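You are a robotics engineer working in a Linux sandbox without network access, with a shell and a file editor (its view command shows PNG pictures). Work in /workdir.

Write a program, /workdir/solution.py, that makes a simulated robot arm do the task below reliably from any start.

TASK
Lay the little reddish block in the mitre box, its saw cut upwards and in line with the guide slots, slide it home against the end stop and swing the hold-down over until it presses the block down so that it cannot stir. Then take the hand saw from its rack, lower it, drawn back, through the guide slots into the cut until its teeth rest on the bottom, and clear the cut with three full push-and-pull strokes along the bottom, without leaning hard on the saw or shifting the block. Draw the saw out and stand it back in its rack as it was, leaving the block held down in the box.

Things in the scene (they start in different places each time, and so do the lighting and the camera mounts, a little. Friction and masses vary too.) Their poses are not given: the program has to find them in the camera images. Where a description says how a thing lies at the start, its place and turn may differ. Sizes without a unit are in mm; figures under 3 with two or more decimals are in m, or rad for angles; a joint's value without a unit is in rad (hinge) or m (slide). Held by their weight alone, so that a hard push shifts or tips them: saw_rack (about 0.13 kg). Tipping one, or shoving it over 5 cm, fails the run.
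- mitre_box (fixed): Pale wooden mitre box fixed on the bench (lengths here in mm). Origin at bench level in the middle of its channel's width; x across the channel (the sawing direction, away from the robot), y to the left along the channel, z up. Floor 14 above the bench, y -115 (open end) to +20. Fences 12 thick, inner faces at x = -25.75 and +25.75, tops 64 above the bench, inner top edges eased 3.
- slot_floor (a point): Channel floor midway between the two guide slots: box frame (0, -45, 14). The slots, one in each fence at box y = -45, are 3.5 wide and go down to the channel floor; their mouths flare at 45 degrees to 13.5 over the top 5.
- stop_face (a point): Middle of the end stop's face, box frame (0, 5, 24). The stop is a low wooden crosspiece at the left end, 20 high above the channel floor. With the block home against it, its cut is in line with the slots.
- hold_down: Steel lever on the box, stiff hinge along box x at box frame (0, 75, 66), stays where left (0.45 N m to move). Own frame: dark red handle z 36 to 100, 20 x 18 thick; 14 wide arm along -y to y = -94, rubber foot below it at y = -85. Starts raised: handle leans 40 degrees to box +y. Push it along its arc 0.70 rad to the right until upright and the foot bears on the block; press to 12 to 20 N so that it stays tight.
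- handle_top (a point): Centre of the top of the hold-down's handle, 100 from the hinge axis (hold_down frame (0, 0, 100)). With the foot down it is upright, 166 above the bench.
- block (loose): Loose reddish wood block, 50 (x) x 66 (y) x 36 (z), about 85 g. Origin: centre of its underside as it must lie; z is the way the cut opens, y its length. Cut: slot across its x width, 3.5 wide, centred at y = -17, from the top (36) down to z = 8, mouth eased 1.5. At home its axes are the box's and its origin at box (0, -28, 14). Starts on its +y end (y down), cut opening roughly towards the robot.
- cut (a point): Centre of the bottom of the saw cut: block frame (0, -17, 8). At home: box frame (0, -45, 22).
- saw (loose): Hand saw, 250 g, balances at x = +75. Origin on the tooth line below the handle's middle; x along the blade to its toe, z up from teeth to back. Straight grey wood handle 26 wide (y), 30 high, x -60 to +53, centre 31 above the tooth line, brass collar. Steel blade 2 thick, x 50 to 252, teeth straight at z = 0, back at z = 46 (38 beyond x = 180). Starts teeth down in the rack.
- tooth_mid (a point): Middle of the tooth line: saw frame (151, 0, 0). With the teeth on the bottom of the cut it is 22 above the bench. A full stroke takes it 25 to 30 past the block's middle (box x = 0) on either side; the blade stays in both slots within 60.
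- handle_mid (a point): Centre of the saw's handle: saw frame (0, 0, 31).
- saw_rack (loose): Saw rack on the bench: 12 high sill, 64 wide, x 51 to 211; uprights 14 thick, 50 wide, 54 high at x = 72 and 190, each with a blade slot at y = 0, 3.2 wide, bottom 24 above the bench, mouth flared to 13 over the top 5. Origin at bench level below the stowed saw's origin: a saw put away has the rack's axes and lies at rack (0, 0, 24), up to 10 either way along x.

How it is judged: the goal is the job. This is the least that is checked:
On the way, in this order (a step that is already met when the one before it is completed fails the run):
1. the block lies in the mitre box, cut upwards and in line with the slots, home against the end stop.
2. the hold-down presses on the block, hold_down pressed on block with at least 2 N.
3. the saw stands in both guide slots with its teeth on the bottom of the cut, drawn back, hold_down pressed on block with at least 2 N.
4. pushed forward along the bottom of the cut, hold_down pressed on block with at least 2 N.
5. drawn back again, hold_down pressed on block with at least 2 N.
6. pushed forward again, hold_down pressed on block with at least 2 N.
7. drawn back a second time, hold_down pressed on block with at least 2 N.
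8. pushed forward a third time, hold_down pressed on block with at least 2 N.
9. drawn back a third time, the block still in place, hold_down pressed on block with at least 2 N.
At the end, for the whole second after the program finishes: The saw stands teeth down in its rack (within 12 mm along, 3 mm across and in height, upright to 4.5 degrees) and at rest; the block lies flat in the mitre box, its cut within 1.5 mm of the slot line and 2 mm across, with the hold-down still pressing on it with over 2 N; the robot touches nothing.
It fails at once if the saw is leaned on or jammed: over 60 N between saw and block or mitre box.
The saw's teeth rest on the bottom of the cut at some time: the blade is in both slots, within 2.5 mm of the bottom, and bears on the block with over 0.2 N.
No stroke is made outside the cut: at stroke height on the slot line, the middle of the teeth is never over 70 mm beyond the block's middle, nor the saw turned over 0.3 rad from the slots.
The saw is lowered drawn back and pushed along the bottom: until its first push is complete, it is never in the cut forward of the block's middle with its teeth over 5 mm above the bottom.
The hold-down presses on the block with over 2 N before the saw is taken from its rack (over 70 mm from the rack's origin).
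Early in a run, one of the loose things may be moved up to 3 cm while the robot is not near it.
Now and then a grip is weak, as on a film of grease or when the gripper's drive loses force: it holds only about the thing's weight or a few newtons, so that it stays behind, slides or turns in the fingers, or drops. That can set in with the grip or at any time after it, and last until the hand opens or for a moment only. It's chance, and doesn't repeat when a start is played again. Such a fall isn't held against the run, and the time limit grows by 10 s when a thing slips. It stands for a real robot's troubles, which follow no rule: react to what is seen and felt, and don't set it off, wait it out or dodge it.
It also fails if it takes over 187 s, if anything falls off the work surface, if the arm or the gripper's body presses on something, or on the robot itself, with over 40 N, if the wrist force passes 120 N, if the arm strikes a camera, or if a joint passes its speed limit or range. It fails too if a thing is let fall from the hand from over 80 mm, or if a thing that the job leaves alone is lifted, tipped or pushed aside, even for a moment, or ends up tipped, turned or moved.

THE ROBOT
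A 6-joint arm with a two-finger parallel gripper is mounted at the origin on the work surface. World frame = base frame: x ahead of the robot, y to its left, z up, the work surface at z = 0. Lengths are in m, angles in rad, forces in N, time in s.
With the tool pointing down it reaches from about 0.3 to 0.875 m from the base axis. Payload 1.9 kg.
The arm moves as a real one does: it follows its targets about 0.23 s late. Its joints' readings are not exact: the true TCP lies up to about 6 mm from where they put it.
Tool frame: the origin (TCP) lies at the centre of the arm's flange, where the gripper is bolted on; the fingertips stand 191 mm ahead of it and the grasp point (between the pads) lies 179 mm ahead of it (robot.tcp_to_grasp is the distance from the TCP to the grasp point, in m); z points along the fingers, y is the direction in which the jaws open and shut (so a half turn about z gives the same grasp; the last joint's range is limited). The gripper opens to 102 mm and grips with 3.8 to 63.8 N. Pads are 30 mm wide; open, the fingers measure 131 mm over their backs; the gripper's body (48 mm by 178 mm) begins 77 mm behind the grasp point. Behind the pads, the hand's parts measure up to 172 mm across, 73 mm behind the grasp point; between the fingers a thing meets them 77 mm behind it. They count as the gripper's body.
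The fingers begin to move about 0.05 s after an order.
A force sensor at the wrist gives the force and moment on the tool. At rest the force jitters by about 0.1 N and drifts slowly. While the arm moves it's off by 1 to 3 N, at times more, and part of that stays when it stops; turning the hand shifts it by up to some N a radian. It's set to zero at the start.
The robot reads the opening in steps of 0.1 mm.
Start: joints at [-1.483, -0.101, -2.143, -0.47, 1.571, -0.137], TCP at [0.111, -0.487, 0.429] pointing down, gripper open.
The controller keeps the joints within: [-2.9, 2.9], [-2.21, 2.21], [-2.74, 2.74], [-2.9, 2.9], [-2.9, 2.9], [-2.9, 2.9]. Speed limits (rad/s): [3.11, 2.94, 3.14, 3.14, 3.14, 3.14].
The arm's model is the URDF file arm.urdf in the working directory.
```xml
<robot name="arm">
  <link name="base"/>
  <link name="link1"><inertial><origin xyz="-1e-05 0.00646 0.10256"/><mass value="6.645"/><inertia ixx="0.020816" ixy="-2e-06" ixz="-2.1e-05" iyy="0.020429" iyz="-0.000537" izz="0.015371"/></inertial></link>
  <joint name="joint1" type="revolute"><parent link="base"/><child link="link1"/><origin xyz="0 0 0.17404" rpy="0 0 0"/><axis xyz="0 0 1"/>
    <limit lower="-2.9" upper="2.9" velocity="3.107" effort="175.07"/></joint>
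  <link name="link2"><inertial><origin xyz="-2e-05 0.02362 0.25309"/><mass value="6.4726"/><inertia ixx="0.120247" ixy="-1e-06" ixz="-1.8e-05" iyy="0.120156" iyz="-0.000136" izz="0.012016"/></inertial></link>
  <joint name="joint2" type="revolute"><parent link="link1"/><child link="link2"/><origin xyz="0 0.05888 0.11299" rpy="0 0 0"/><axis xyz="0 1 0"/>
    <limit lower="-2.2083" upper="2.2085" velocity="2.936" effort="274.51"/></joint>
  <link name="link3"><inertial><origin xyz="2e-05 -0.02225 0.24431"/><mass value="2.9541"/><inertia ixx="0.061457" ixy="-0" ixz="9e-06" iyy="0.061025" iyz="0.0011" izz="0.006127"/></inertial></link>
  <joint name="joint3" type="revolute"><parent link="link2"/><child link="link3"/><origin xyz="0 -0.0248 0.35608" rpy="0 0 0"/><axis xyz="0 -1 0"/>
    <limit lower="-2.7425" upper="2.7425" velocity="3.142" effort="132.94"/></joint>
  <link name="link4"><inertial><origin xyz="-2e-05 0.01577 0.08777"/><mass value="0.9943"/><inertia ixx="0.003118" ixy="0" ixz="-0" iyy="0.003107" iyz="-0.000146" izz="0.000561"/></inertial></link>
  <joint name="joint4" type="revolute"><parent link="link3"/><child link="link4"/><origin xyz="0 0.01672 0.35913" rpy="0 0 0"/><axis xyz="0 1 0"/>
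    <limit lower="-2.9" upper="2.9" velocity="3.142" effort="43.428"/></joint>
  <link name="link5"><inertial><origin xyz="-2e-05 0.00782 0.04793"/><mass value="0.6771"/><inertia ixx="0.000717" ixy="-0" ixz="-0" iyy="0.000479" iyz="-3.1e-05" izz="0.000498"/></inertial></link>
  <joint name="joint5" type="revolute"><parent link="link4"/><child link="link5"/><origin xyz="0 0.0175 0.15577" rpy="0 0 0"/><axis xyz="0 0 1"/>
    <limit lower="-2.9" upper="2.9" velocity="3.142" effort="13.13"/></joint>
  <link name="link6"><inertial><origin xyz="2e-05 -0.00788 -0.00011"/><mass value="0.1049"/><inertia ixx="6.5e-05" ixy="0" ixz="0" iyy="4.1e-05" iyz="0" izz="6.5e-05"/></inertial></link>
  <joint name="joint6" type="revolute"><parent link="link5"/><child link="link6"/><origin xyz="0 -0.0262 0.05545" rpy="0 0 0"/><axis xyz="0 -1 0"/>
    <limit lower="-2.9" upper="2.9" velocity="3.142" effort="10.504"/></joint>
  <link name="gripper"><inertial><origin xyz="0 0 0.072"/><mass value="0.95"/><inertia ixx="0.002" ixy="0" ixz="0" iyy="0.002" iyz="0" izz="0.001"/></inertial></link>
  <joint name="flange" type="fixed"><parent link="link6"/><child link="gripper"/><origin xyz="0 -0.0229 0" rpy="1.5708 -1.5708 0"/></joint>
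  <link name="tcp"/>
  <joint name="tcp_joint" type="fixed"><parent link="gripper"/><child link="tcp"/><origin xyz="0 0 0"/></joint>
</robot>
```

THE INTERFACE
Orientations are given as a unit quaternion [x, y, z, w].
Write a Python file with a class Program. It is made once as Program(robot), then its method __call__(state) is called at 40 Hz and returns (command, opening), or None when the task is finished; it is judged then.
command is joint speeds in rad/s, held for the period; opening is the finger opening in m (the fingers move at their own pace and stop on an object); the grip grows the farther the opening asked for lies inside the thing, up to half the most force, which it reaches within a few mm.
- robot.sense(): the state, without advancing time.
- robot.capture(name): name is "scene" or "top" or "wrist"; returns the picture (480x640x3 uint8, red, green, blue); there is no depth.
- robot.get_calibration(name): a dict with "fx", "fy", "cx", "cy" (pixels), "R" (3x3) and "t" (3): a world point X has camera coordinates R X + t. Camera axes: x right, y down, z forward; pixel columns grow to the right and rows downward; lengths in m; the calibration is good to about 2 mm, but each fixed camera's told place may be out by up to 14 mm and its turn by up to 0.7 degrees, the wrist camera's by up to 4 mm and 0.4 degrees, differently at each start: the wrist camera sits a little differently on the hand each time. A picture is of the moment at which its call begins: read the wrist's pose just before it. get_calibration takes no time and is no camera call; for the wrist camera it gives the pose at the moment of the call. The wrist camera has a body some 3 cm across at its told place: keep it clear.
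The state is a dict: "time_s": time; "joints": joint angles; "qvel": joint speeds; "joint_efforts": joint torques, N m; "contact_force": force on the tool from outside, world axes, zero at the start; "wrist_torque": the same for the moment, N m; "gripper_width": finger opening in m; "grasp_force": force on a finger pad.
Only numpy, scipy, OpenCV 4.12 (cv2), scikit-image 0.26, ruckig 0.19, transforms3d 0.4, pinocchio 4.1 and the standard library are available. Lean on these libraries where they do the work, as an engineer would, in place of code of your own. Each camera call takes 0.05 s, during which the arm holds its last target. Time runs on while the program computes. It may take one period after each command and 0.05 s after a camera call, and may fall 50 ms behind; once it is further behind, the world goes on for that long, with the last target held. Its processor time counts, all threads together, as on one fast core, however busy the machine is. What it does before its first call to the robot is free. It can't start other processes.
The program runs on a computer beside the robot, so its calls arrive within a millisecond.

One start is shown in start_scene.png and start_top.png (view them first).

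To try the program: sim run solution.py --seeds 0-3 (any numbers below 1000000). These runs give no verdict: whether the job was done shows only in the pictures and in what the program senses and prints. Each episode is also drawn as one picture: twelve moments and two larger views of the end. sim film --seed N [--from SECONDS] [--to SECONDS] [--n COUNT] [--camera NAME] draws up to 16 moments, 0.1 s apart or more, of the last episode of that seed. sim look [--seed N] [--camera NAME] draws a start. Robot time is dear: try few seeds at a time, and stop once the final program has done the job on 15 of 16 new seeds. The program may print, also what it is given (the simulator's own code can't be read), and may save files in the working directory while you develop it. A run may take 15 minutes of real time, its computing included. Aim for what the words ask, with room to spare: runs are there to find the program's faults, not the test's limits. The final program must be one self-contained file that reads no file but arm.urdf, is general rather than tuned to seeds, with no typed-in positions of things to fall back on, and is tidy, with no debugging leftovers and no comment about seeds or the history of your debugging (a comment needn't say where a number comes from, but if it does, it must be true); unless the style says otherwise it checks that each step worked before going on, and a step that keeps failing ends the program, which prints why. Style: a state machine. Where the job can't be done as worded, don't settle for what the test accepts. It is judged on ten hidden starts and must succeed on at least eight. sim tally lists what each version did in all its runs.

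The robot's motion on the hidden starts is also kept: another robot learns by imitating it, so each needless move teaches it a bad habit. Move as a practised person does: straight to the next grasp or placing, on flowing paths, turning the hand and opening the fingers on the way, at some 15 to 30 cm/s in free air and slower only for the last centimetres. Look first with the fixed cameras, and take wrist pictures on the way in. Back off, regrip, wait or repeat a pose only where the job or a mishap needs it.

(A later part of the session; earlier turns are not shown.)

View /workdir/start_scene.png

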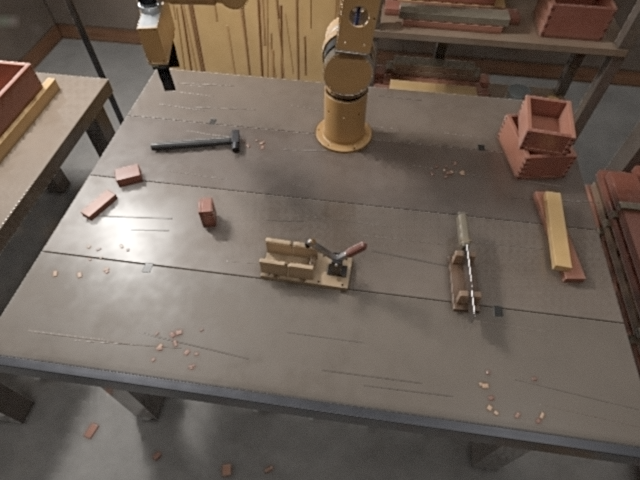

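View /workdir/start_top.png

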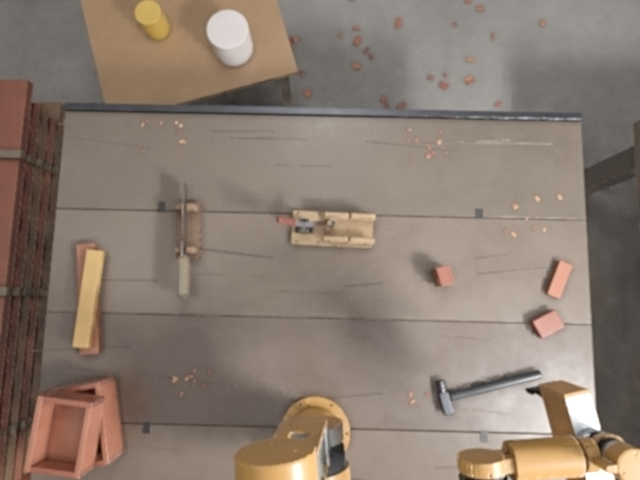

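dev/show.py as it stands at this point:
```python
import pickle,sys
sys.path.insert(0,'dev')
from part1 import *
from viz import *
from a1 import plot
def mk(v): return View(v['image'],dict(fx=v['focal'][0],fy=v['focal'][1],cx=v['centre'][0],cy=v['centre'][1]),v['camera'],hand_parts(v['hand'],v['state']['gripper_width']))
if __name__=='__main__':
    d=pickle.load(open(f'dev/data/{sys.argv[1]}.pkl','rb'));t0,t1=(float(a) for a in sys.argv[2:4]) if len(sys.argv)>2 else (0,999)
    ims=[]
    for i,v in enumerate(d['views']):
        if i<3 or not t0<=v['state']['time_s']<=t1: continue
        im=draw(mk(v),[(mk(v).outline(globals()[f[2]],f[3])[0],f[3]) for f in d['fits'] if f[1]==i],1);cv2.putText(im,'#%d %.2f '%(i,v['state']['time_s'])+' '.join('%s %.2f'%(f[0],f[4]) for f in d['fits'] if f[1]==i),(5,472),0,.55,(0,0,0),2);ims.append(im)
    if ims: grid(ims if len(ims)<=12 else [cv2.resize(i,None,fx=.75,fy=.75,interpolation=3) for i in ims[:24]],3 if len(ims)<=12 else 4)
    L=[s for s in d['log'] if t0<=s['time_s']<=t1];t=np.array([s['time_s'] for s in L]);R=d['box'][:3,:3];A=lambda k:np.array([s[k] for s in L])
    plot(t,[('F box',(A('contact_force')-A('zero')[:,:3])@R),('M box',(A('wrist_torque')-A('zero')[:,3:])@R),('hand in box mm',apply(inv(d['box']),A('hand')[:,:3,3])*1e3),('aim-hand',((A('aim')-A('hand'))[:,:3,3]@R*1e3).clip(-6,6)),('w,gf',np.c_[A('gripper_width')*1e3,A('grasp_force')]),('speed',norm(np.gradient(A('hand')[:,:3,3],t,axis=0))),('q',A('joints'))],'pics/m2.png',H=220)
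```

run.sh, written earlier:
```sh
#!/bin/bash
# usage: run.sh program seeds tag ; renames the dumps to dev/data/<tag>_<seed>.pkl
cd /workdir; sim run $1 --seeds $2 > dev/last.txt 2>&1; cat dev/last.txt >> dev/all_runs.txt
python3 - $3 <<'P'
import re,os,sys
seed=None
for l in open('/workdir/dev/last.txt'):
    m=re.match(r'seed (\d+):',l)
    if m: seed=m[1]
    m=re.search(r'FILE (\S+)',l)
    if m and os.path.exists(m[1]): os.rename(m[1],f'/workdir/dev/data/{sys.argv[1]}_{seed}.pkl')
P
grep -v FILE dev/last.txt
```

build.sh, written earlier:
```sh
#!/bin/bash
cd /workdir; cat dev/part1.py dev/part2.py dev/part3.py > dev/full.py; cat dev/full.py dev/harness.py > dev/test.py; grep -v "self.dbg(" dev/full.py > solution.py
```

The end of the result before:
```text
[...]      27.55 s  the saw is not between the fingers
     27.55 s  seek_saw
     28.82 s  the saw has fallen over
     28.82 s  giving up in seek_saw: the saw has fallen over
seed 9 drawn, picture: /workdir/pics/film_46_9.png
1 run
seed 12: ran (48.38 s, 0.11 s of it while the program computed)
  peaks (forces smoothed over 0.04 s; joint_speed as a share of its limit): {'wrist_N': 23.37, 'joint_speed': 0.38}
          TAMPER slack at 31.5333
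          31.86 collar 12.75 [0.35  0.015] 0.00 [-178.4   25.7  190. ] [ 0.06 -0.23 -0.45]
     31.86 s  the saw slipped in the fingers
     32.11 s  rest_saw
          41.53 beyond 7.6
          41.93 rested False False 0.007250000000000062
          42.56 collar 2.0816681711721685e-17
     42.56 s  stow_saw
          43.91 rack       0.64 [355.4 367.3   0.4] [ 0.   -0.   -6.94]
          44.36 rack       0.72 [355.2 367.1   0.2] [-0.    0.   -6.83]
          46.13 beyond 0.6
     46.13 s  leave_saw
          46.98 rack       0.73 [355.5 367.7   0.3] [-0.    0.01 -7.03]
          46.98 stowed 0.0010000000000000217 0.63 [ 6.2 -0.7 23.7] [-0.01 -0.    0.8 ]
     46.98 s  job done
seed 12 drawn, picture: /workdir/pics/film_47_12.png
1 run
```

```bash
cd /workdir; sim film --seed 9 --from 19.3 --to 25 --n 12; sim film --seed 12 --from 31.6 --to 43 --n 16;  python3 dev/show.py tc_9 19 28; ls -t pics | head -5
```

View /workdir/pics/part_2_9.png

View /workdir/pics/part_3_12.png

View /workdir/pics/m2.png

```text
picture: /workdir/pics/part_2_9.png
picture: /workdir/pics/part_3_12.png
m2.png
m.png
part_3_12.png
part_2_9.png
film_47_12.png
```

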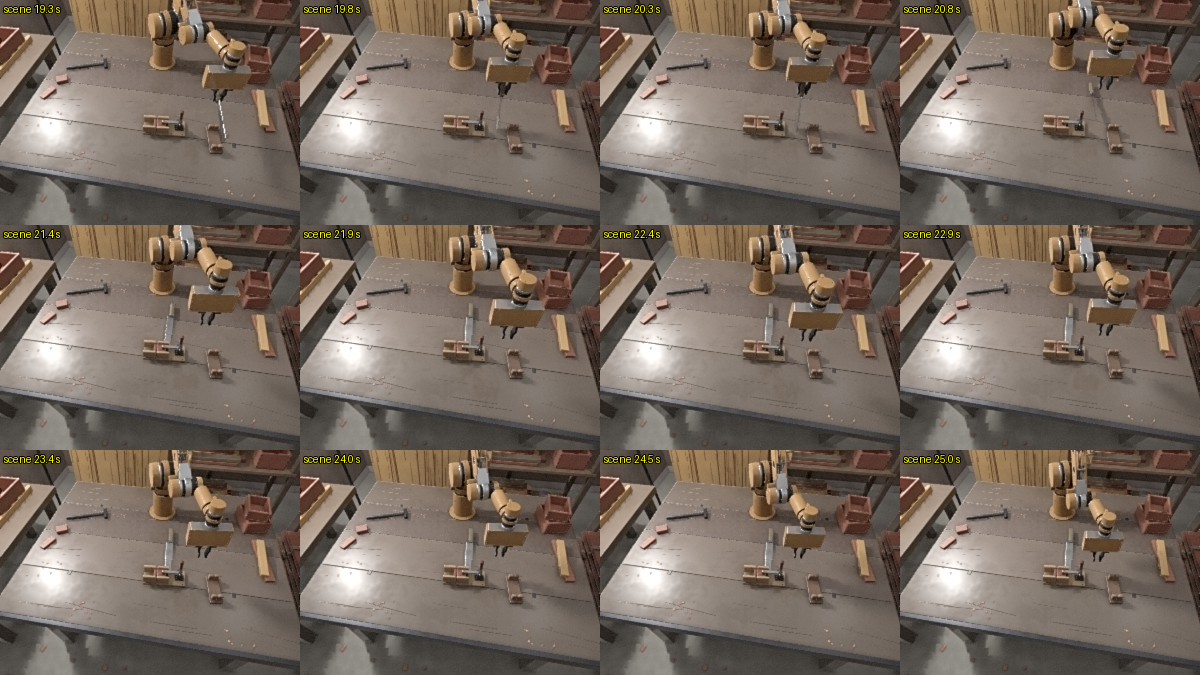

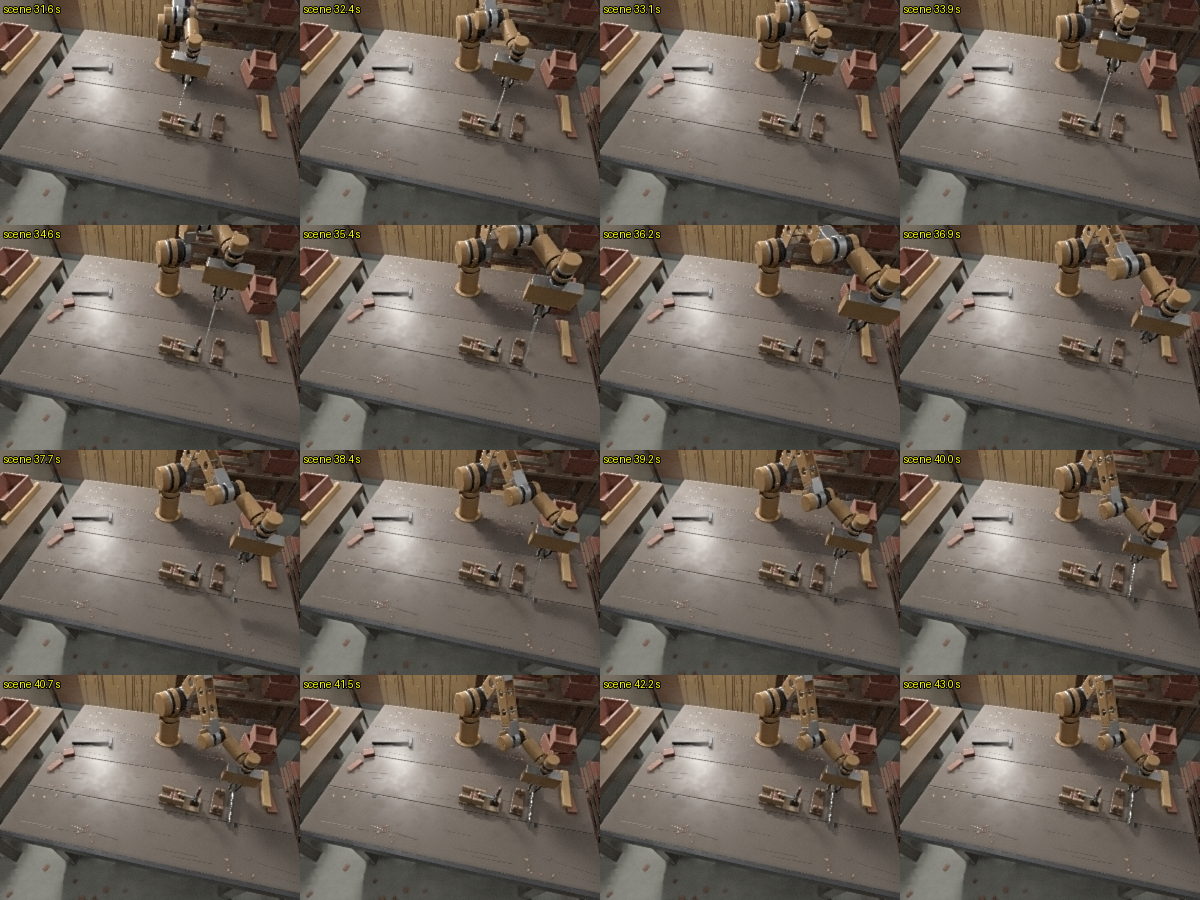

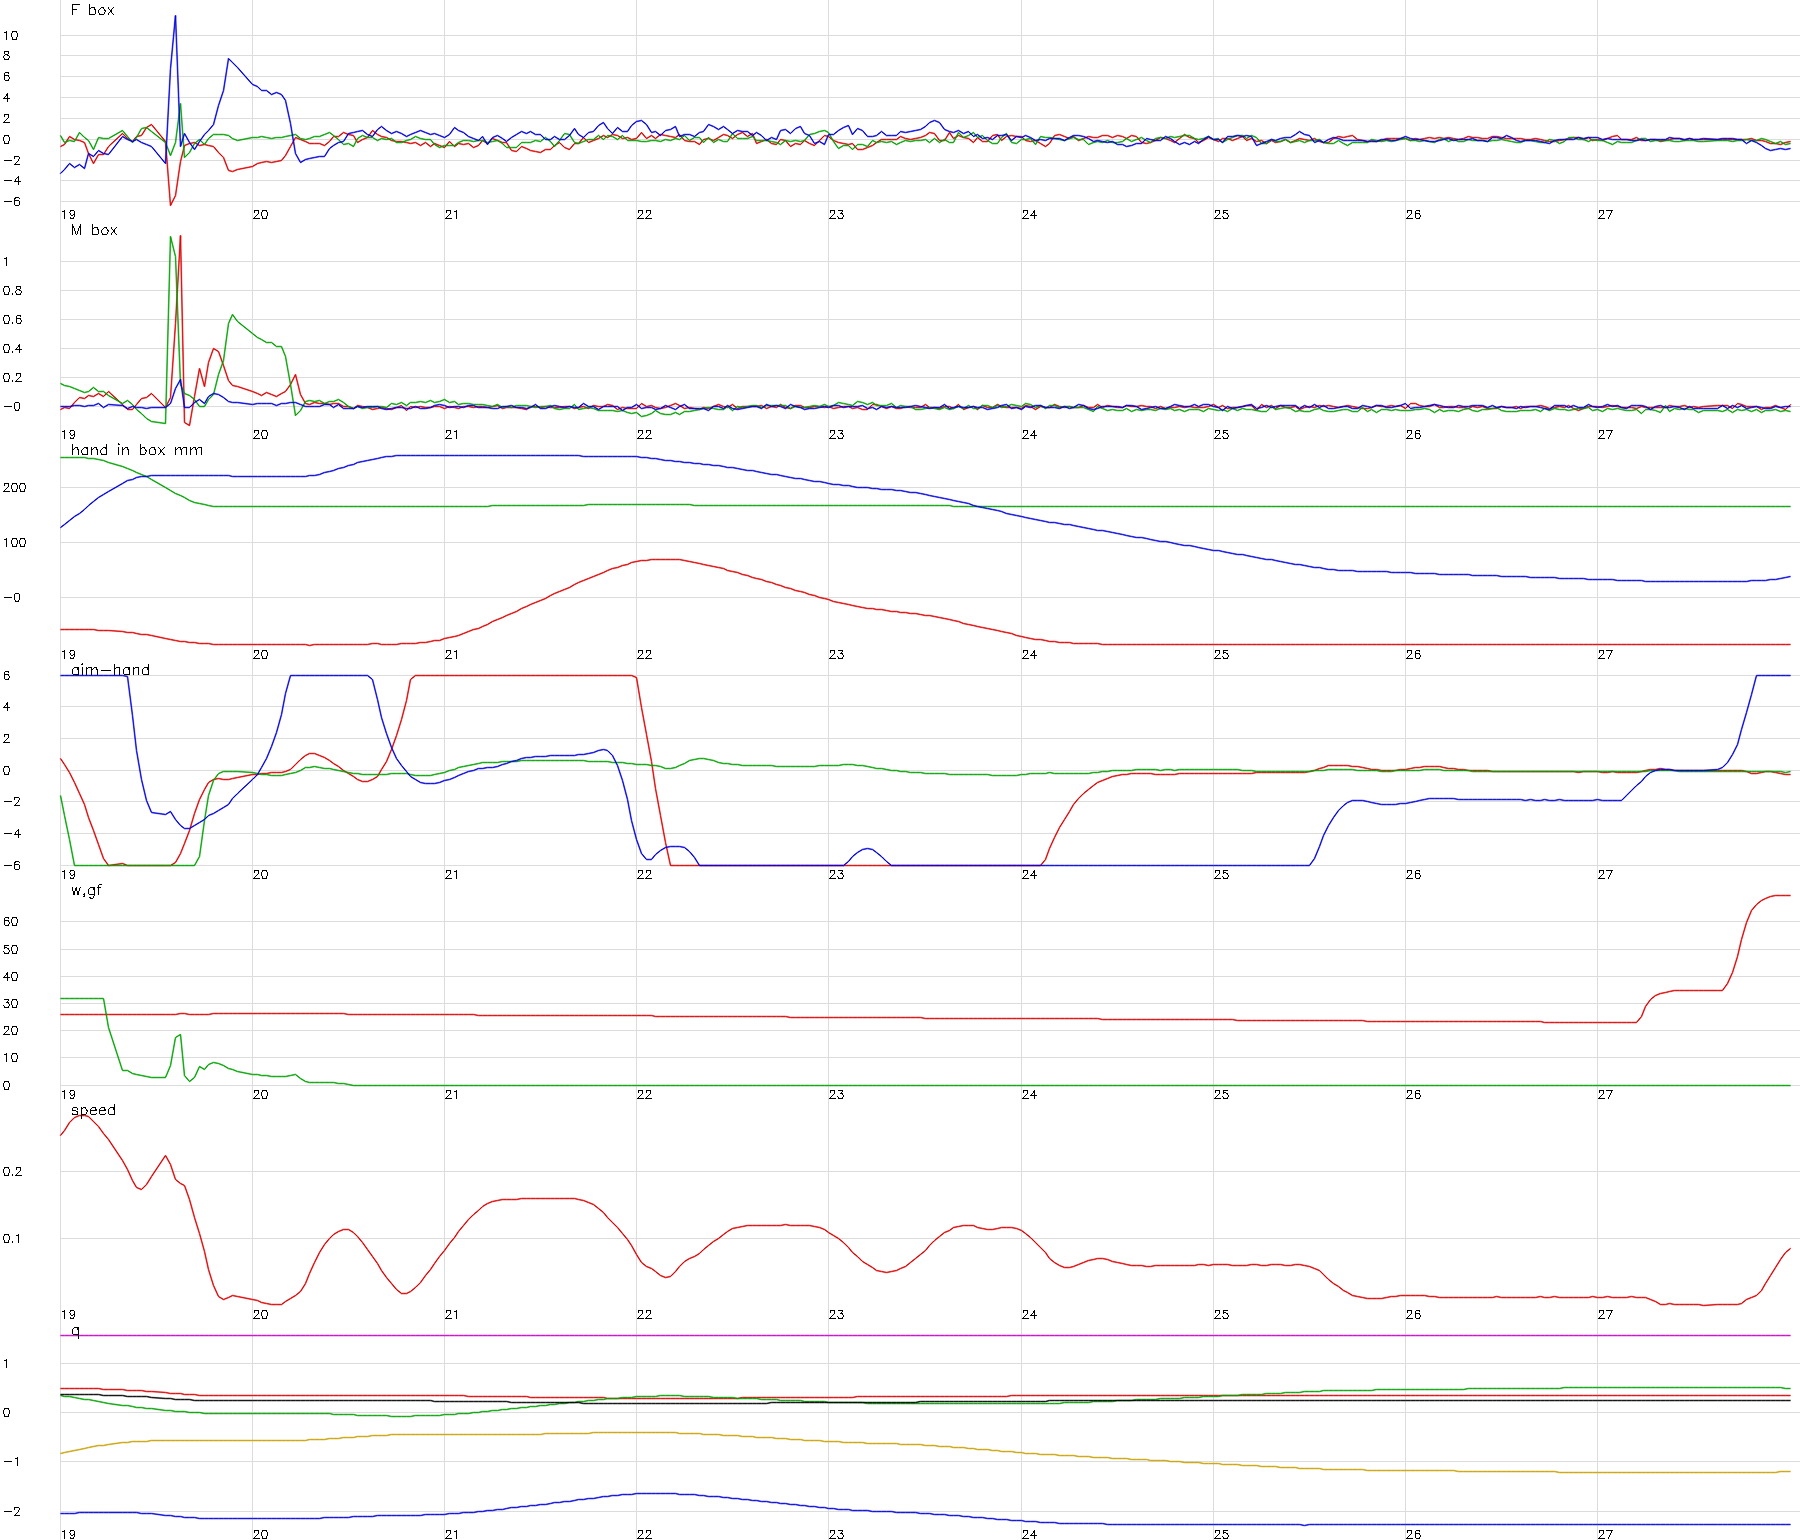

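```bash
cd /workdir && cat dev/build.sh && cat dev/part1.py
```

```bash
cd /workdir && cat dev/part2.py
```

```bash
cd /workdir && sed -n 1,420p dev/part3.py
```

```bash
cd /workdir && sed -n '421,$p' dev/part3.py; cat dev/a11.py dev/harness.py dev/run.sh
```

```text
#!/bin/bash
cd /workdir; cat dev/part1.py dev/part2.py dev/part3.py > dev/full.py; cat dev/full.py dev/harness.py > dev/test.py; grep -v "self.dbg(" dev/full.py > solution.py
"""Clamp a block in a mitre box, clear its saw cut and put the saw away.

The things are found by fitting their outlines to the camera pictures: roughly
in the fixed cameras, then closely in wrist pictures taken on the way in.  The
hand moves in overlapping smooth strokes and feels for contacts with the wrist
sensor.  The job itself is the state machine in `Program`.

Poses are 4x4 matrices.  Lengths are in metres unless multiplied by MM; the
solids of the models are given in millimetres.
"""
import itertools
from collections import Counter, deque
from functools import cached_property

import cv2
import numpy as np
import pinocchio as pin
from scipy.ndimage import gaussian_filter1d
from scipy.spatial import ConvexHull

cv2.setNumThreads(1)

MM = 1e-3
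DT = 0.025
X, Y, Z = np.eye(3)


# ------------------------------------------------------------------ geometry

def mm(x, y, z):
    return np.array([x, y, z]) * MM


def rot(vector):
    return pin.exp3(np.asarray(vector, float))


def pose(position=(0, 0, 0), rotation=np.eye(3)):
    T = np.eye(4)
    T[:3, :3], T[:3, 3] = rotation, position
    return T


def inv(T):
    return pose(-T[:3, :3].T @ T[:3, 3], T[:3, :3].T)


def apply(T, points):
    return points @ T[:3, :3].T + T[:3, 3]


def shifted(T, offset):
    return pose(T[:3, 3] + offset, T[:3, :3])


def turn_between(A, B):
    """Rotation vector, in world axes, that takes A's axes to B's."""
    return pin.log3(B[:3, :3] @ A[:3, :3].T)


def norm(v):
    return np.linalg.norm(v, axis=-1)


def unit(v):
    return v / np.maximum(norm(v), 1e-12)[..., None]


def heading(v):
    return np.arctan2(v[1], v[0])


def level(T):
    """T with its z axis made vertical."""
    return pose(T[:3, 3], rot(Z * heading(T[:3, 0])))


# -------------------------------------------------------------------- models

def cuboid(xs, ys, zs):
    return list(itertools.product(xs, ys, zs))


class Shape:
    """A rigid thing made of convex solids, with points strung along its edges.

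    `screens` are solids that hide what is behind them but whose own edges are
    not known well enough to be fitted.
    """

    def __init__(self, solids, screens=(), step=4.0):
        hulls = [ConvexHull(np.array(s, float) * MM) for s in (*solids, *screens)]
        self.corners = [h.points[h.vertices] for h in hulls]
        faces = [np.unique(h.equations.round(7), axis=0) for h in hulls]
        self.planes = np.vstack(faces)
        self.first_plane = np.cumsum([0] + [len(f) for f in faces[:-1]])
        rows = np.array([r for h in hulls[:len(solids)] for r in self._edge_rows(h, step * MM)])
        rows = rows[~self._buried(*rows.transpose(1, 0, 2))]
        self.points, self.tangents, self.normal_a, self.normal_b = rows.transpose(1, 0, 2)

    @staticmethod
    def _edge_rows(hull, step):
        for i, neighbours in enumerate(hull.neighbors):
            for k, j in enumerate(neighbours):
                na, nb = hull.equations[i, :3], hull.equations[j, :3]
                if i < j and na @ nb < 0.99:
                    a, b = hull.points[np.delete(hull.simplices[i], k)]
                    count = int(round(norm(b - a) / step))
                    for s in range(count):
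                        yield a + (b - a) * (s + 0.5) / count, unit(b - a), na, nb

    def _buried(self, points, _, na, nb):
        """Edge points that lie inside another solid or on a flush joint."""
        cos = np.sum(na * nb, axis=1, keepdims=True)
        flush = [self.contains(points + 0.1 * MM * unit(other - cos * n) - 0.02 * MM * n)
                 for n, other in ((na, nb), (nb, na))]
        covered = self.contains(points + 0.1 * MM * (na + nb))
        return np.where(covered, flush[0] & flush[1], flush[0] | flush[1])

    def distance(self, points):
        """Signed distance of the points from the shape (a lower bound outside it)."""
        heights = points @ self.planes[:, :3].T + self.planes[:, 3]
        return np.maximum.reduceat(heights, self.first_plane, axis=1).min(axis=1)

    def contains(self, points):
        return self.distance(points) < 0

    def hides(self, points, eye):
        """Whether the shape lies between each point and the eye (all in its frame)."""
        at_point = points @ self.planes[:, :3].T + self.planes[:, 3] + 0.15 * MM
        slope = self.planes[:, :3] @ eye + self.planes[:, 3] + 0.15 * MM - at_point
        crossing = -at_point / np.where(slope == 0, 1e-12, slope)
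        enter = np.maximum.reduceat(np.where(slope < 0, crossing, 0), self.first_plane, axis=1)
        leave = np.minimum.reduceat(np.where(slope < 0, 1, crossing), self.first_plane, axis=1)
        return (enter < leave).any(axis=1)


def fence(side, y_slot, y_end):
    """One half of a fence, from its guide slot to its end."""
    y_flare = y_slot + np.copysign(5, y_end - y_slot)
    return (cuboid((side * 25.75, side * 37.75), (y_slot, y_end), (14, 59))
            + cuboid((side * 25.75,), (0.6 * y_slot + 0.4 * y_flare, y_end), (61,))
            + cuboid((side * 28.75, side * 37.75), (y_flare, y_end), (64,)))


def rack_post(x, side):
    return (cuboid((x - 7, x + 7), (side * 1.6, side * 25), (12, 49))
            + cuboid((x - 7, x + 7), (side * 6.5, side * 25), (54,)))


BOX = Shape([cuboid((-46.7, 46.7), (-115, 110), (0, 14)),
             cuboid((-25.75, 25.75), (5, 17), (14, 34)),
             *(fence(side, *ys) for side in (-1, 1) for ys in ((-46.75, -115), (-43.25, 20)))],
            screens=[cuboid((-18, 18), (52, 104), (14, 20)) + cuboid((-18, 18), (62, 88), (80,))],
            step=5.0)
LEVER = Shape([cuboid((-9.3, 9.3), (-4, 4), (39, 96)) + cuboid((-5, 5), (-8.3, 8.3), (39, 96))
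               + cuboid((-5, 5), (-4, 4), (36, 100))],
              screens=[cuboid((-9, 9), (-96, 9), (-8, 8)), cuboid((-9, 9), (-8, 8), (0, 35)),
                       cuboid((-11, 11), (-96, -72), (-18, 14))])
BLOCK = Shape([cuboid((-25, 25), (-33, 33), (-18, 18))], step=2.5)
SAW_SOLIDS = [cuboid((-59, 34.3), (-13, 13), (20, 42)) + cuboid((-58, 34.3), (-9, 9), (16, 46)),
              cuboid((50, 180), (-1, 1), (0, 46)), cuboid((180, 252), (-1, 1), (0, 38))]
SAW_NECK = cuboid((35, 42), (-12, 12), (17, 45)) + cuboid((53,), (-9, 9), (20, 42))
RACK_SOLIDS = [cuboid((51.2, 210.8), (-31.8, 31.8), (0, 12)),
               *(rack_post(x, side) for x in (72, 190) for side in (-1, 1))]
SAW = Shape(SAW_SOLIDS, [SAW_NECK])
RACK = Shape(RACK_SOLIDS)
STOWED_SAW = Shape(RACK_SOLIDS + [np.add(s, (0, 0, 24)) for s in SAW_SOLIDS],
                   [np.add(SAW_NECK, (0, 0, 24))], step=5.0)

# The hand's frame has the tool's axes and lies at the grasp point.  FINGER is
# the one on the +y side with its pad at y = 0; WRIST includes the camera.  All
# three are drawn a little oversize.
FINGER = Shape([cuboid((-16, 16), (-0.7, 11), (-18, 13)),
                cuboid((-16, 16), (2, 11), (-17,)) + cuboid((-16, 16), (4, 17.5), (-37, -77)),
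                cuboid((-23, 23), (0, 37), (-72, -80))], step=6.0)
PALM = Shape([cuboid((-19, 19), (-89, 89), (-77,)) + cuboid((-26, 26), (-89, 89), (-86, -165))], step=12.0)
WRIST = Shape([cuboid((-45, 45), (-45, 45), (-165, -245)), cuboid((60, 101), (-30, 12), (-140, -180))],
              step=12.0)

# Edges of the hand that the wrist camera sees, as measured in its pictures.
FINGER_PROFILE = [(14.5, 3.9, 11.5), (14.7, 9.5, 11.1), (14.8, 9.5, -17.7), (14.7, 16.5, -37.2),
                  (14.6, 13.2, -68.0)]
PAD_PROFILE = [(12.4, 0.0, 9.8), (-13.8, -0.2, 8.9), (-14.5, 0.1, -11.1)]
PALM_EDGE = [(24.0, -35, -86.1), (24.0, 32, -86.1)]


def hand_parts(hand, width):
    return [(PALM, hand), (FINGER, hand @ pose(Y * width / 2)),
            (FINGER, hand @ pose(-Y * width / 2, rot(Z * np.pi)))]


def clearance(parts, obstacles):
    """The least distance of the parts from the bench and the obstacles, all given as (shape, pose)."""
    points = np.vstack([apply(T, np.vstack([shape.points, *shape.corners])) for shape, T in parts])
    return min([points[:, 2].min(), *(shape.distance(apply(inv(T), points)).min() for shape, T in obstacles)])


def lever_pose(box, lean):
    return box @ pose(mm(0, 75, 66), rot(-X * lean))


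# -------------------------------------------------------------------- vision

class View:
    """A picture, the pose of its camera and the things known to be in the way."""

    MIX = np.array([[1 / 3, 1 / 3, 1 / 3], [1, -1, 0], [0, 1, -1]], np.float32)

    def __init__(self, image, calibration, camera, screens=()):
        self.image, self.camera, self.screens = image, camera, list(screens)
        self.focal = np.array([calibration["fx"], calibration["fy"]])
        self.centre = np.array([calibration["cx"], calibration["cy"]])

    @cached_property
    def colours(self):
        """Brightness, red - green and green - blue of each pixel."""
        return cv2.GaussianBlur(cv2.transform(self.image.astype(np.float32), self.MIX), (3, 3), 0.6)

    @cached_property
    def redness(self):
        """A hue that light and shade hardly change: above zero for red, below it for pale wood."""
        logs = cv2.LUT(self.image, np.log(np.arange(256, dtype=np.float32) + 10))
        return cv2.GaussianBlur(cv2.transform(logs, np.float32([[1, -2, 1]])), (3, 3), 0.7)

    def project(self, points):
        local = apply(inv(self.camera), points)
        return local[..., :2] / np.maximum(local[..., 2:], 0.01) * self.focal + self.centre

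    def on_level(self, pixels, height):
        """The points at a given height that the pixels show."""
        flat = (np.asarray(pixels) - self.centre) / self.focal
        rays = np.concatenate([flat, np.ones_like(flat[..., :1])], axis=-1) @ self.camera[:3, :3].T
        return self.camera[:3, 3] + rays * (height - self.camera[2, 3]) / rays[..., 2:]

    def sample(self, pixels):
        return cv2.remap(self.colours, pixels.astype(np.float32), None, cv2.INTER_LINEAR,
                         borderMode=cv2.BORDER_REPLICATE)

    def sees(self, points, screens=()):
        pixels = self.project(points)
        seen = np.all((pixels > 3) & (pixels < (636, 476)), axis=1)
        for shape, T in (*screens, *self.screens):
            back = inv(T)
            seen[seen] = ~shape.hides(apply(back, points[seen]), apply(back, self.camera[:3, 3]))
        return seen

    def outline(self, shape, T, screens=()):
        """The shape's edge points that show in this view: points, tangents, weights."""
        sight = unit(apply(inv(T), self.camera[:3, 3]) - shape.points)
        facing = [np.sum(n * sight, axis=1) for n in (shape.normal_a, shape.normal_b)]
        low, high = np.minimum(*facing), np.maximum(*facing)
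        sharp = np.sum(shape.normal_a * shape.normal_b, axis=1) < 0.5
        keep = (high > 0) & ((low <= 0) | (sharp & (low > 0.15)))
        keep &= np.abs(np.sum(shape.tangents * sight, axis=1)) < 0.93
        keep[keep] = self.sees(apply(T, shape.points[keep]), [(shape, T), *screens])
        return shape.points[keep], shape.tangents[keep], np.where(low[keep] <= 0, 1.0, 0.4)

    def normals(self, T, points, tangents):
        """Pixels of edge points and the directions across their edges in the picture."""
        pixels = self.project(apply(T, points))
        along = unit(self.project(apply(T, points + 0.5 * MM * tangents)) - pixels)
        return pixels, along[:, ::-1] * (-1, 1)

    def edges_near(self, pixels, normals, reach, gains):
        """Offset along each normal of the likeliest edge, and how clear that edge is."""
        steps = np.arange(-reach - 2, reach + 3)
        profile = self.sample(pixels[:, None] + normals[:, None] * steps[:, None])
        slope = norm((profile[:, 2:] - profile[:, :-2]) @ gains.T)
        slope /= profile[..., 0].mean(axis=1, keepdims=True) + 10
        left, mid, right = slope[:, :-2], slope[:, 1:-1], slope[:, 2:]
        clarity = mid ** 2 / (mid ** 2 + 0.08 ** 2) * ((mid >= left) & (mid > right))
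        nearness = np.exp(-(steps[2:-2] / reach) ** 2)
        best = np.arange(len(pixels)), np.argmax(clarity * np.sqrt(mid) * nearness, axis=1)
        bend = np.maximum(2 * mid[best] - left[best] - right[best], 1e-6)
        between = np.clip(0.5 * (right[best] - left[best]) / bend, -0.5, 0.5)
        return steps[2:-2][best[1]] + between, clarity[best]


# How much the tones count towards an edge: colour more than brightness, which shadows share.
ANY_EDGE = np.diag([1.0, 2.5, 2.5]).astype(np.float32)
RED_EDGE = np.array([[0.5, 0, 0], [0, 2.5, -1.5]], np.float32)


def fit_edges(view, outline, T, sigma, reaches=(8, 4, 2), gains=ANY_EDGE, axes=np.eye(3)):
    """Move pose T until the outline lies on the picture's edges.

    `sigma` says how far T may be out, along and about `axes`.  Returns the new
    pose and the share of the outline that an edge bears out.
    """
    points, tangents, weights = outline
    if len(points) < 12:
        return T, 0.0
    prior, moved = np.diag(np.asarray(sigma, float) ** -2), np.zeros(6)
    for reach in reaches:
        pixels, normals = view.normals(T, points, tangents)
        offsets, clarity = view.edges_near(pixels, normals, reach, gains)
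        found = pixels + normals * offsets[:, None]
        for scale in (0.6 * reach, 0.4 * reach, 0.3 * reach):
            world = apply(T, points)
            local = apply(inv(view.camera), world)
            errors = np.sum((found - view.project(world)) * normals, axis=1)
            pull = normals * view.focal / local[:, 2:]
            pull = np.c_[pull, -np.sum(pull * local[:, :2], axis=1) / local[:, 2]]
            pull = pull @ view.camera[:3, :3].T
            J = np.c_[pull @ axes, np.cross(world - T[:3, 3], pull) @ axes]
            w = 0.3 * weights * clarity / (1 + (errors / scale) ** 2) ** 2
            step = np.linalg.solve(J.T @ (J * w[:, None]) + prior, J.T @ (w * errors) - prior @ moved)
            moved += step
            T = pose(T[:3, 3] + axes @ step[:3], rot(axes @ step[3:]) @ T[:3, :3])
    return T, np.average(clarity * (np.abs(errors - J @ step) < 1.3), weights=weights)


def fit_shape(view, shape, T, sigma, screens=(), gains=ANY_EDGE, axes=np.eye(3), reach=10):
    """Fit a whole shape, whose outline may be `reach` pixels out."""
    rough, _ = fit_edges(view, view.outline(shape, T, screens), T, sigma, (reach, reach // 2 + 1, 3), gains, axes)
    return fit_edges(view, view.outline(shape, rough, screens), rough, sigma, (3, 2), gains, axes)


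def search_edges(view, shape, T, radius, yaws=(0.0,), screens=(), gains=ANY_EDGE):
    """Slide (by up to `radius`) and turn a thing on the bench to where its outline fits best."""
    middle = apply(T, shape.points.mean(axis=0))
    scale = view.focal[0] / norm(middle - view.camera[:3, 3])
    shrink = 2 if scale > 800 else 1
    span = int(radius * scale / shrink) + 1
    points, tangents, weights = view.outline(shape, T, screens)
    if len(points) < 12:
        return T, 0.0
    points, tangents, weights = (a[::1 + len(points) // 200] for a in (points, tangents, weights))
    trials = [pose(middle, rot(Z * yaw)) @ pose(-middle) @ T for yaw in yaws]
    pixels, normals = map(np.array, zip(*(view.normals(t, points, tangents) for t in trials)))
    corner = pixels.min(axis=(0, 1)) - span * shrink
    cells = np.rint((pixels - corner) / shrink).astype(int) - span
    columns, rows = cells.max(axis=(0, 1)) + 2 * span + 1
    patch = view.sample(corner + shrink * np.dstack(np.meshgrid(np.arange(columns), np.arange(rows))))

    gx, gy = (cv2.Sobel(cv2.transform(patch, gains), cv2.CV_32F, *d, scale=0.25) for d in ((1, 0), (0, 1)))
    xx, xy, yy = (cv2.transform(p, np.ones((1, len(gains)), np.float32)) for p in (gx * gx, gx * gy, gy * gy))
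    power = xx + yy + (0.1 * (patch[..., 0] + 10)) ** 2
    # Edge directions as doubled angles, so that matching them is a dot product.
    field = np.array([cv2.GaussianBlur(f / power, (3, 3), 0.7) for f in (xx - yy, 2 * xy)])
    windows = np.lib.stride_tricks.sliding_window_view(field, (2 * span + 1,) * 2, axis=(1, 2))
    results = []
    for trial, (u, v), (nu, nv) in zip(trials, cells.transpose(0, 2, 1), normals.transpose(0, 2, 1)):
        wanted = np.array([nu ** 2 - nv ** 2, 2 * nu * nv]) * weights / weights.sum()
        _, score, _, at = cv2.minMaxLoc(np.tensordot(wanted.astype(np.float32), windows[:, v, u], 2))
        there = view.on_level(view.project(middle) + (np.array(at) - span) * shrink, middle[2])
        results.append((shifted(trial, there - middle), score))
    return max(results, key=lambda result: result[1])


def calibrate_mount(view, width):
    """The wrist camera's true pose on the hand, from a view made with its told pose on the hand."""
    def on_finger(profile, side):
        return (np.array(profile) * MM + Y * width / 2) * (1, side, 1)

    lines = [on_finger(FINGER_PROFILE, 1), on_finger(FINGER_PROFILE, -1), on_finger(PAD_PROFILE, -1),
             np.array(PALM_EDGE) * MM]
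    rows = np.array([(a + s * (b - a), unit(b - a)) for line in lines for a, b in zip(line, line[1:])
                     for s in np.linspace(0.15, 0.85, 4 + int(norm(b - a) / (2 * MM)))])
    told = view.camera
    outline = apply(inv(told), rows[:, 0]), rows[:, 1] @ told[:3, :3], np.full(len(rows), 10.0)
    fits = [fit_edges(view, outline, told @ pose(mm(x, y, 0)), [4 * MM] * 3 + [0.003] * 3, (14, 7, 3, 2))
            for x in (-1.5, 1.5) for y in (-2, 0.5, 3, 5)]
    seen, support = max(fits, key=lambda fit: fit[1])
    return told @ inv(seen) @ told, support


def blobs(mask, least):
    """The pixels (column, row) of each patch of the mask that has at least so many."""
    count, labels, stats, _ = cv2.connectedComponentsWithStats(mask.astype(np.uint8))
    return [np.argwhere(labels[y:y + h, x:x + w] == k)[:, ::-1] + (x, y)
            for k, (x, y, w, h, area) in enumerate(stats) if k and area >= least]


def within_reach(point):
    return point[0] > 0 and 0.25 < norm(point[:2]) < 0.9


def pale_bars(view, height, length, width):
    """Poses (x lengthwise) of patches of pale wood of about this size on the bench."""
    pale = cv2.GaussianBlur(-view.redness, (5, 5), 1.0)
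    bench = cv2.medianBlur(np.clip(pale[::4, ::4] * 500 + 128, 0, 255).astype(np.uint8), 31)
    pale -= cv2.resize((bench.astype(np.float32) - 128) / 500, pale.shape[::-1])
    for pixels in blobs(cv2.morphologyEx(np.uint8(pale > 0.028), cv2.MORPH_CLOSE, np.ones((3, 3))), 80):
        flat = view.on_level(pixels, height)[:, :2].astype(np.float32)
        centre, (a, b), angle = cv2.minAreaRect(flat)
        if (within_reach(np.array(centre)) and abs(max(a, b) / length - 1) < 0.35
                and abs(min(a, b) - width) < 0.03):
            yield pose((*centre, 0), rot(Z * np.radians(angle if a > b else angle + 90)))


def facing_away(T):
    """T, given a half turn if its x axis points back at the robot."""
    return T if T[:3, 0] @ T[:3, 3] > 0 else T @ pose(rotation=rot(Z * np.pi))


# Freedoms for fit_edges.
ON_BENCH = [0.01, 0.01, 1e-5, 1e-5, 1e-5, 0.15]
NEAR_BENCH = [0.01, 0.01, 0.001, 0.0015, 0.0015, 0.1]
ANYHOW = [0.02, 0.02, 0.02, 0.3, 0.3, 0.3]


def best_on_bench(view, shape, guesses):
    results = [search_edges(view, shape, T, 0.025, np.linspace(-0.12, 0.12, 7)) for T in guesses]
    T, score = max(results, key=lambda result: result[1], default=(None, 0))
    return fit_edges(view, view.outline(shape, T), T, ON_BENCH, (2, 2))[0] if score > 0.2 else None


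def find_box(view):
    quarter = pose(rotation=rot(Z * np.pi / 2))
    return best_on_bench(view, BOX, [facing_away(T @ quarter) for T in pale_bars(view, 0.03, 0.23, 0.105)])


def find_stowed_saw(view):
    return best_on_bench(view, STOWED_SAW, map(facing_away, pale_bars(view, 0.06, 0.11, 0.03)))


# The block's frame lies at its centre.  Its ways of resting, with the height of the centre:
ON_END = rot(-X * np.pi / 2), 33 * MM
ON_SIDE = rot(Y * np.pi / 2), 25 * MM
FLAT = np.eye(3), 18 * MM
HALF_TURNS = [np.eye(3), rot(X * np.pi), rot(Y * np.pi), rot(Z * np.pi)]


def red_patches(view, least, where=True):
    patches = []
    for pixels in blobs((view.redness > 0.07) & where, least):
        values = view.redness[pixels[:, 1], pixels[:, 0]]
        patches.append(pixels[values > 0.5 * np.median(values)])
    return patches


def match_block(view, pixels, rest, floor=0.0):
    """The pose, resting so, whose silhouette is most like the patch, and their overlap (0 to 1)."""
    def hull_of(points):
        hull = cv2.convexHull(points.astype(np.float32))
        m = cv2.moments(hull)
        return hull, m["m00"], np.array([m["m10"], m["m01"]]) / max(m["m00"], 1e-6)

    patch, patch_area, patch_centre = hull_of(pixels)
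    centre = view.on_level(patch_centre, floor + rest[1])
    results = []
    for yaw in np.arange(0, np.pi, np.pi / 24):
        T = pose(centre, rot(Z * yaw) @ rest[0])
        hull, area, middle = hull_of(view.project(apply(T, BLOCK.corners[0])))
        shared, _ = cv2.intersectConvexConvex(np.float32(hull + (patch_centre - middle)), patch)
        T[:3, 3] = view.on_level(2 * patch_centre - middle, centre[2])
        results.append((T, shared / (area + patch_area - shared)))
    return max(results, key=lambda result: result[1])


def standing_blocks(top, scene):
    """Red things taken as the block on end, each with a mark for its likeness in both cameras."""
    for T, overlap in (match_block(top, p, ON_END) for p in red_patches(top, 100) if len(p) < 1000):
        if within_reach(T[:3, 3]) and overlap > 0.55:
            T, _ = fit_edges(top, top.outline(BLOCK, T), T, ON_BENCH, (2, 2), RED_EDGE)
            marks = [search_edges(view, BLOCK, T, radius, gains=RED_EDGE)[1]
                     for view, radius in ((top, 0.005), (scene, 0.04))]
            yield T, 3 * overlap + sum(marks)


def find_standing_block(top, scene):
    T, _ = max(standing_blocks(top, scene), key=lambda result: result[1], default=(None, 0))
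    return T if T is None or T[:3, 2] @ T[:3, 3] < 0 else T @ pose(rotation=rot(Y * np.pi))


def like(block, other):
    """Of the four poses of the block that have the same outline, the one most like the other."""
    return min((block @ pose(rotation=R) for R in HALF_TURNS), key=lambda T: norm(turn_between(T, other)))


def fit_in_channel(view, box, y, screens, rest=FLAT):
    """The block's pose on the channel's floor near y, from the edges of its two ends."""
    block = box @ pose((0, y, 14 * MM + rest[1]), rest[0])
    for reaches in ((10, 6, 4), (3, 2)):
        outline = view.outline(BLOCK, block, screens)
        ends = [part[np.abs(outline[1][:, 0]) > 0.9] for part in outline]
        block, support = fit_edges(view, ends, block, [1e-5, 0.01, 2e-4, 1e-5, 1e-5, 0.005], reaches,
                                   RED_EDGE, box[:3, :3])
    return block, support


def red_agreement(view, block, red_pixels, screens):
    """Near 1 if the block at this pose covers the red pixels and shows red wherever it shows."""
    hull = np.zeros(view.redness.shape, np.uint8)
    corners = np.rint(view.project(apply(block, BLOCK.corners[0]))).astype(np.int32)
    cv2.fillConvexPoly(hull, cv2.convexHull(corners), 1)
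    grid = np.array(cuboid(*[(-1, -0.85, -0.3, 0.3, 0.85, 1)] * 3))
    skin = apply(block, grid[np.sum(np.abs(grid) == 1, axis=1) == 1] * mm(25, 33, 18))
    u, v = np.rint(view.project(skin[view.sees(skin, [(BLOCK, block), *screens])])).astype(int).T
    return hull[red_pixels[:, 1], red_pixels[:, 0]].mean() * np.sum(view.redness[v, u] > 0.05) / max(len(u), 8)


def block_lying_anyhow(view, near, box, screens):
    """The block in a wrist picture, on the bench or on the box; its cut may be at any of four places."""
    def place(pixels):
        return view.on_level(pixels.mean(axis=0), 0.05)

    patches = [p for p in red_patches(view, 400) if norm(place(p) - near) < 0.1
               and view.sees(view.on_level(p[::20], 0.066), screens).mean() > 0.4]
    if not patches:
        return None
    middle = place(max(patches, key=len))
    patch = np.vstack([p for p in patches if norm(place(p) - middle) < 0.045])

    def fit(rest, floor, freedom):
        return fit_shape(view, BLOCK, match_block(view, patch, rest, floor)[0], freedom, screens, RED_EDGE)

    rests = FLAT, ON_END, ON_SIDE
    fits = [fit(rest, box[2, 3], NEAR_BENCH) for rest in rests]
    if BOX.distance(apply(inv(box), middle[None]))[0] < 0.05:
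        y = apply(inv(box), place(patch))[1]
        fits += [fit_in_channel(view, box, y + dy, screens, rest) for rest in rests[:2] for dy in (-0.01, 0, 0.01)]
        for (R, height), k, floor in itertools.product(rests, range(4), (0.012, 0.035, 0.06)):
            leaning, support = fit((rot(rot(Z * k * np.pi / 2) @ X * 0.35) @ R, height), floor, ANYHOW)
            fits.append((leaning, support - 0.3))
    best, best_mark = None, 1.7
    for block, support in fits:
        mark = support + 2 * red_agreement(view, block, patch, screens)
        if mark > best_mark and abs(clearance([(BLOCK, block)], screens)) < 6 * MM:
            best, best_mark = block, mark
    return best


def cut_evidence(view, block, screens):
    """Above zero if the picture shows a dark line where this pose has the cut, below if it shows none."""
    marks = [(mm(x, -17, 18), Z) for x in range(-20, 21, 5)]
    marks += [(mm(25 * side, -17, z), side * X) for side in (-1, 1) for z in (-4, 4, 12, 13.5, 15, 16)]
    points, normals = np.array(marks).transpose(1, 0, 2)
    facing = np.sum(unit(apply(inv(block), view.camera[:3, 3]) - points) * normals, axis=1) > 0.15
    points = points[facing & view.sees(apply(block, points), screens)]
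    if not len(points):
        return 0.0
    light = view.sample(view.project(apply(block, points[:, None] + np.arange(-6, 6.1, 0.5)[:, None] * MM * Y)))[..., 0]
    beside = np.minimum(light[:, :4].mean(axis=1), light[:, -4:].mean(axis=1))
    return np.sum(np.clip(1 - light[:, 7:-7].min(axis=1) / beside, 0, 0.2) - 0.06)


def collar_shift(view, saw, reach):
    """How far along the saw its brass collar shows from where this pose has it; None if it does not show."""
    step = 0.25 * MM
    shifts = np.arange(-reach, reach, step)
    points = mm(35.7, 0, 46) + shifts[:, None, None] * X + np.linspace(-10, 10, 41)[:, None] * MM * Y
    pixels = view.project(apply(saw, points))
    strip = view.sample(pixels).mean(axis=1)
    strip = gaussian_filter1d(strip / (gaussian_filter1d(strip[:, :1], 16, axis=0) + 30), 3, axis=0)
    light, brass = strip[:, 0], strip[:, 1] + strip[:, 2]
    band = brass - np.maximum(np.roll(brass, 16), np.roll(brass, -16))
    band *= view.sees(apply(saw, points[:, 20] - X * 5 * MM))
    collar_shift.dbg = band.max(), band[np.abs(shifts - shifts[band.argmax()]) > 4 * MM].max()  # self.dbg(
    if band.max() < 0.06:
        return None
    close = np.abs(shifts - shifts[band.argmax()]) < 1.5 * MM
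    return shifts[close][np.argmax((brass + 0.3 * light)[close])]      # glare may whiten its top
```

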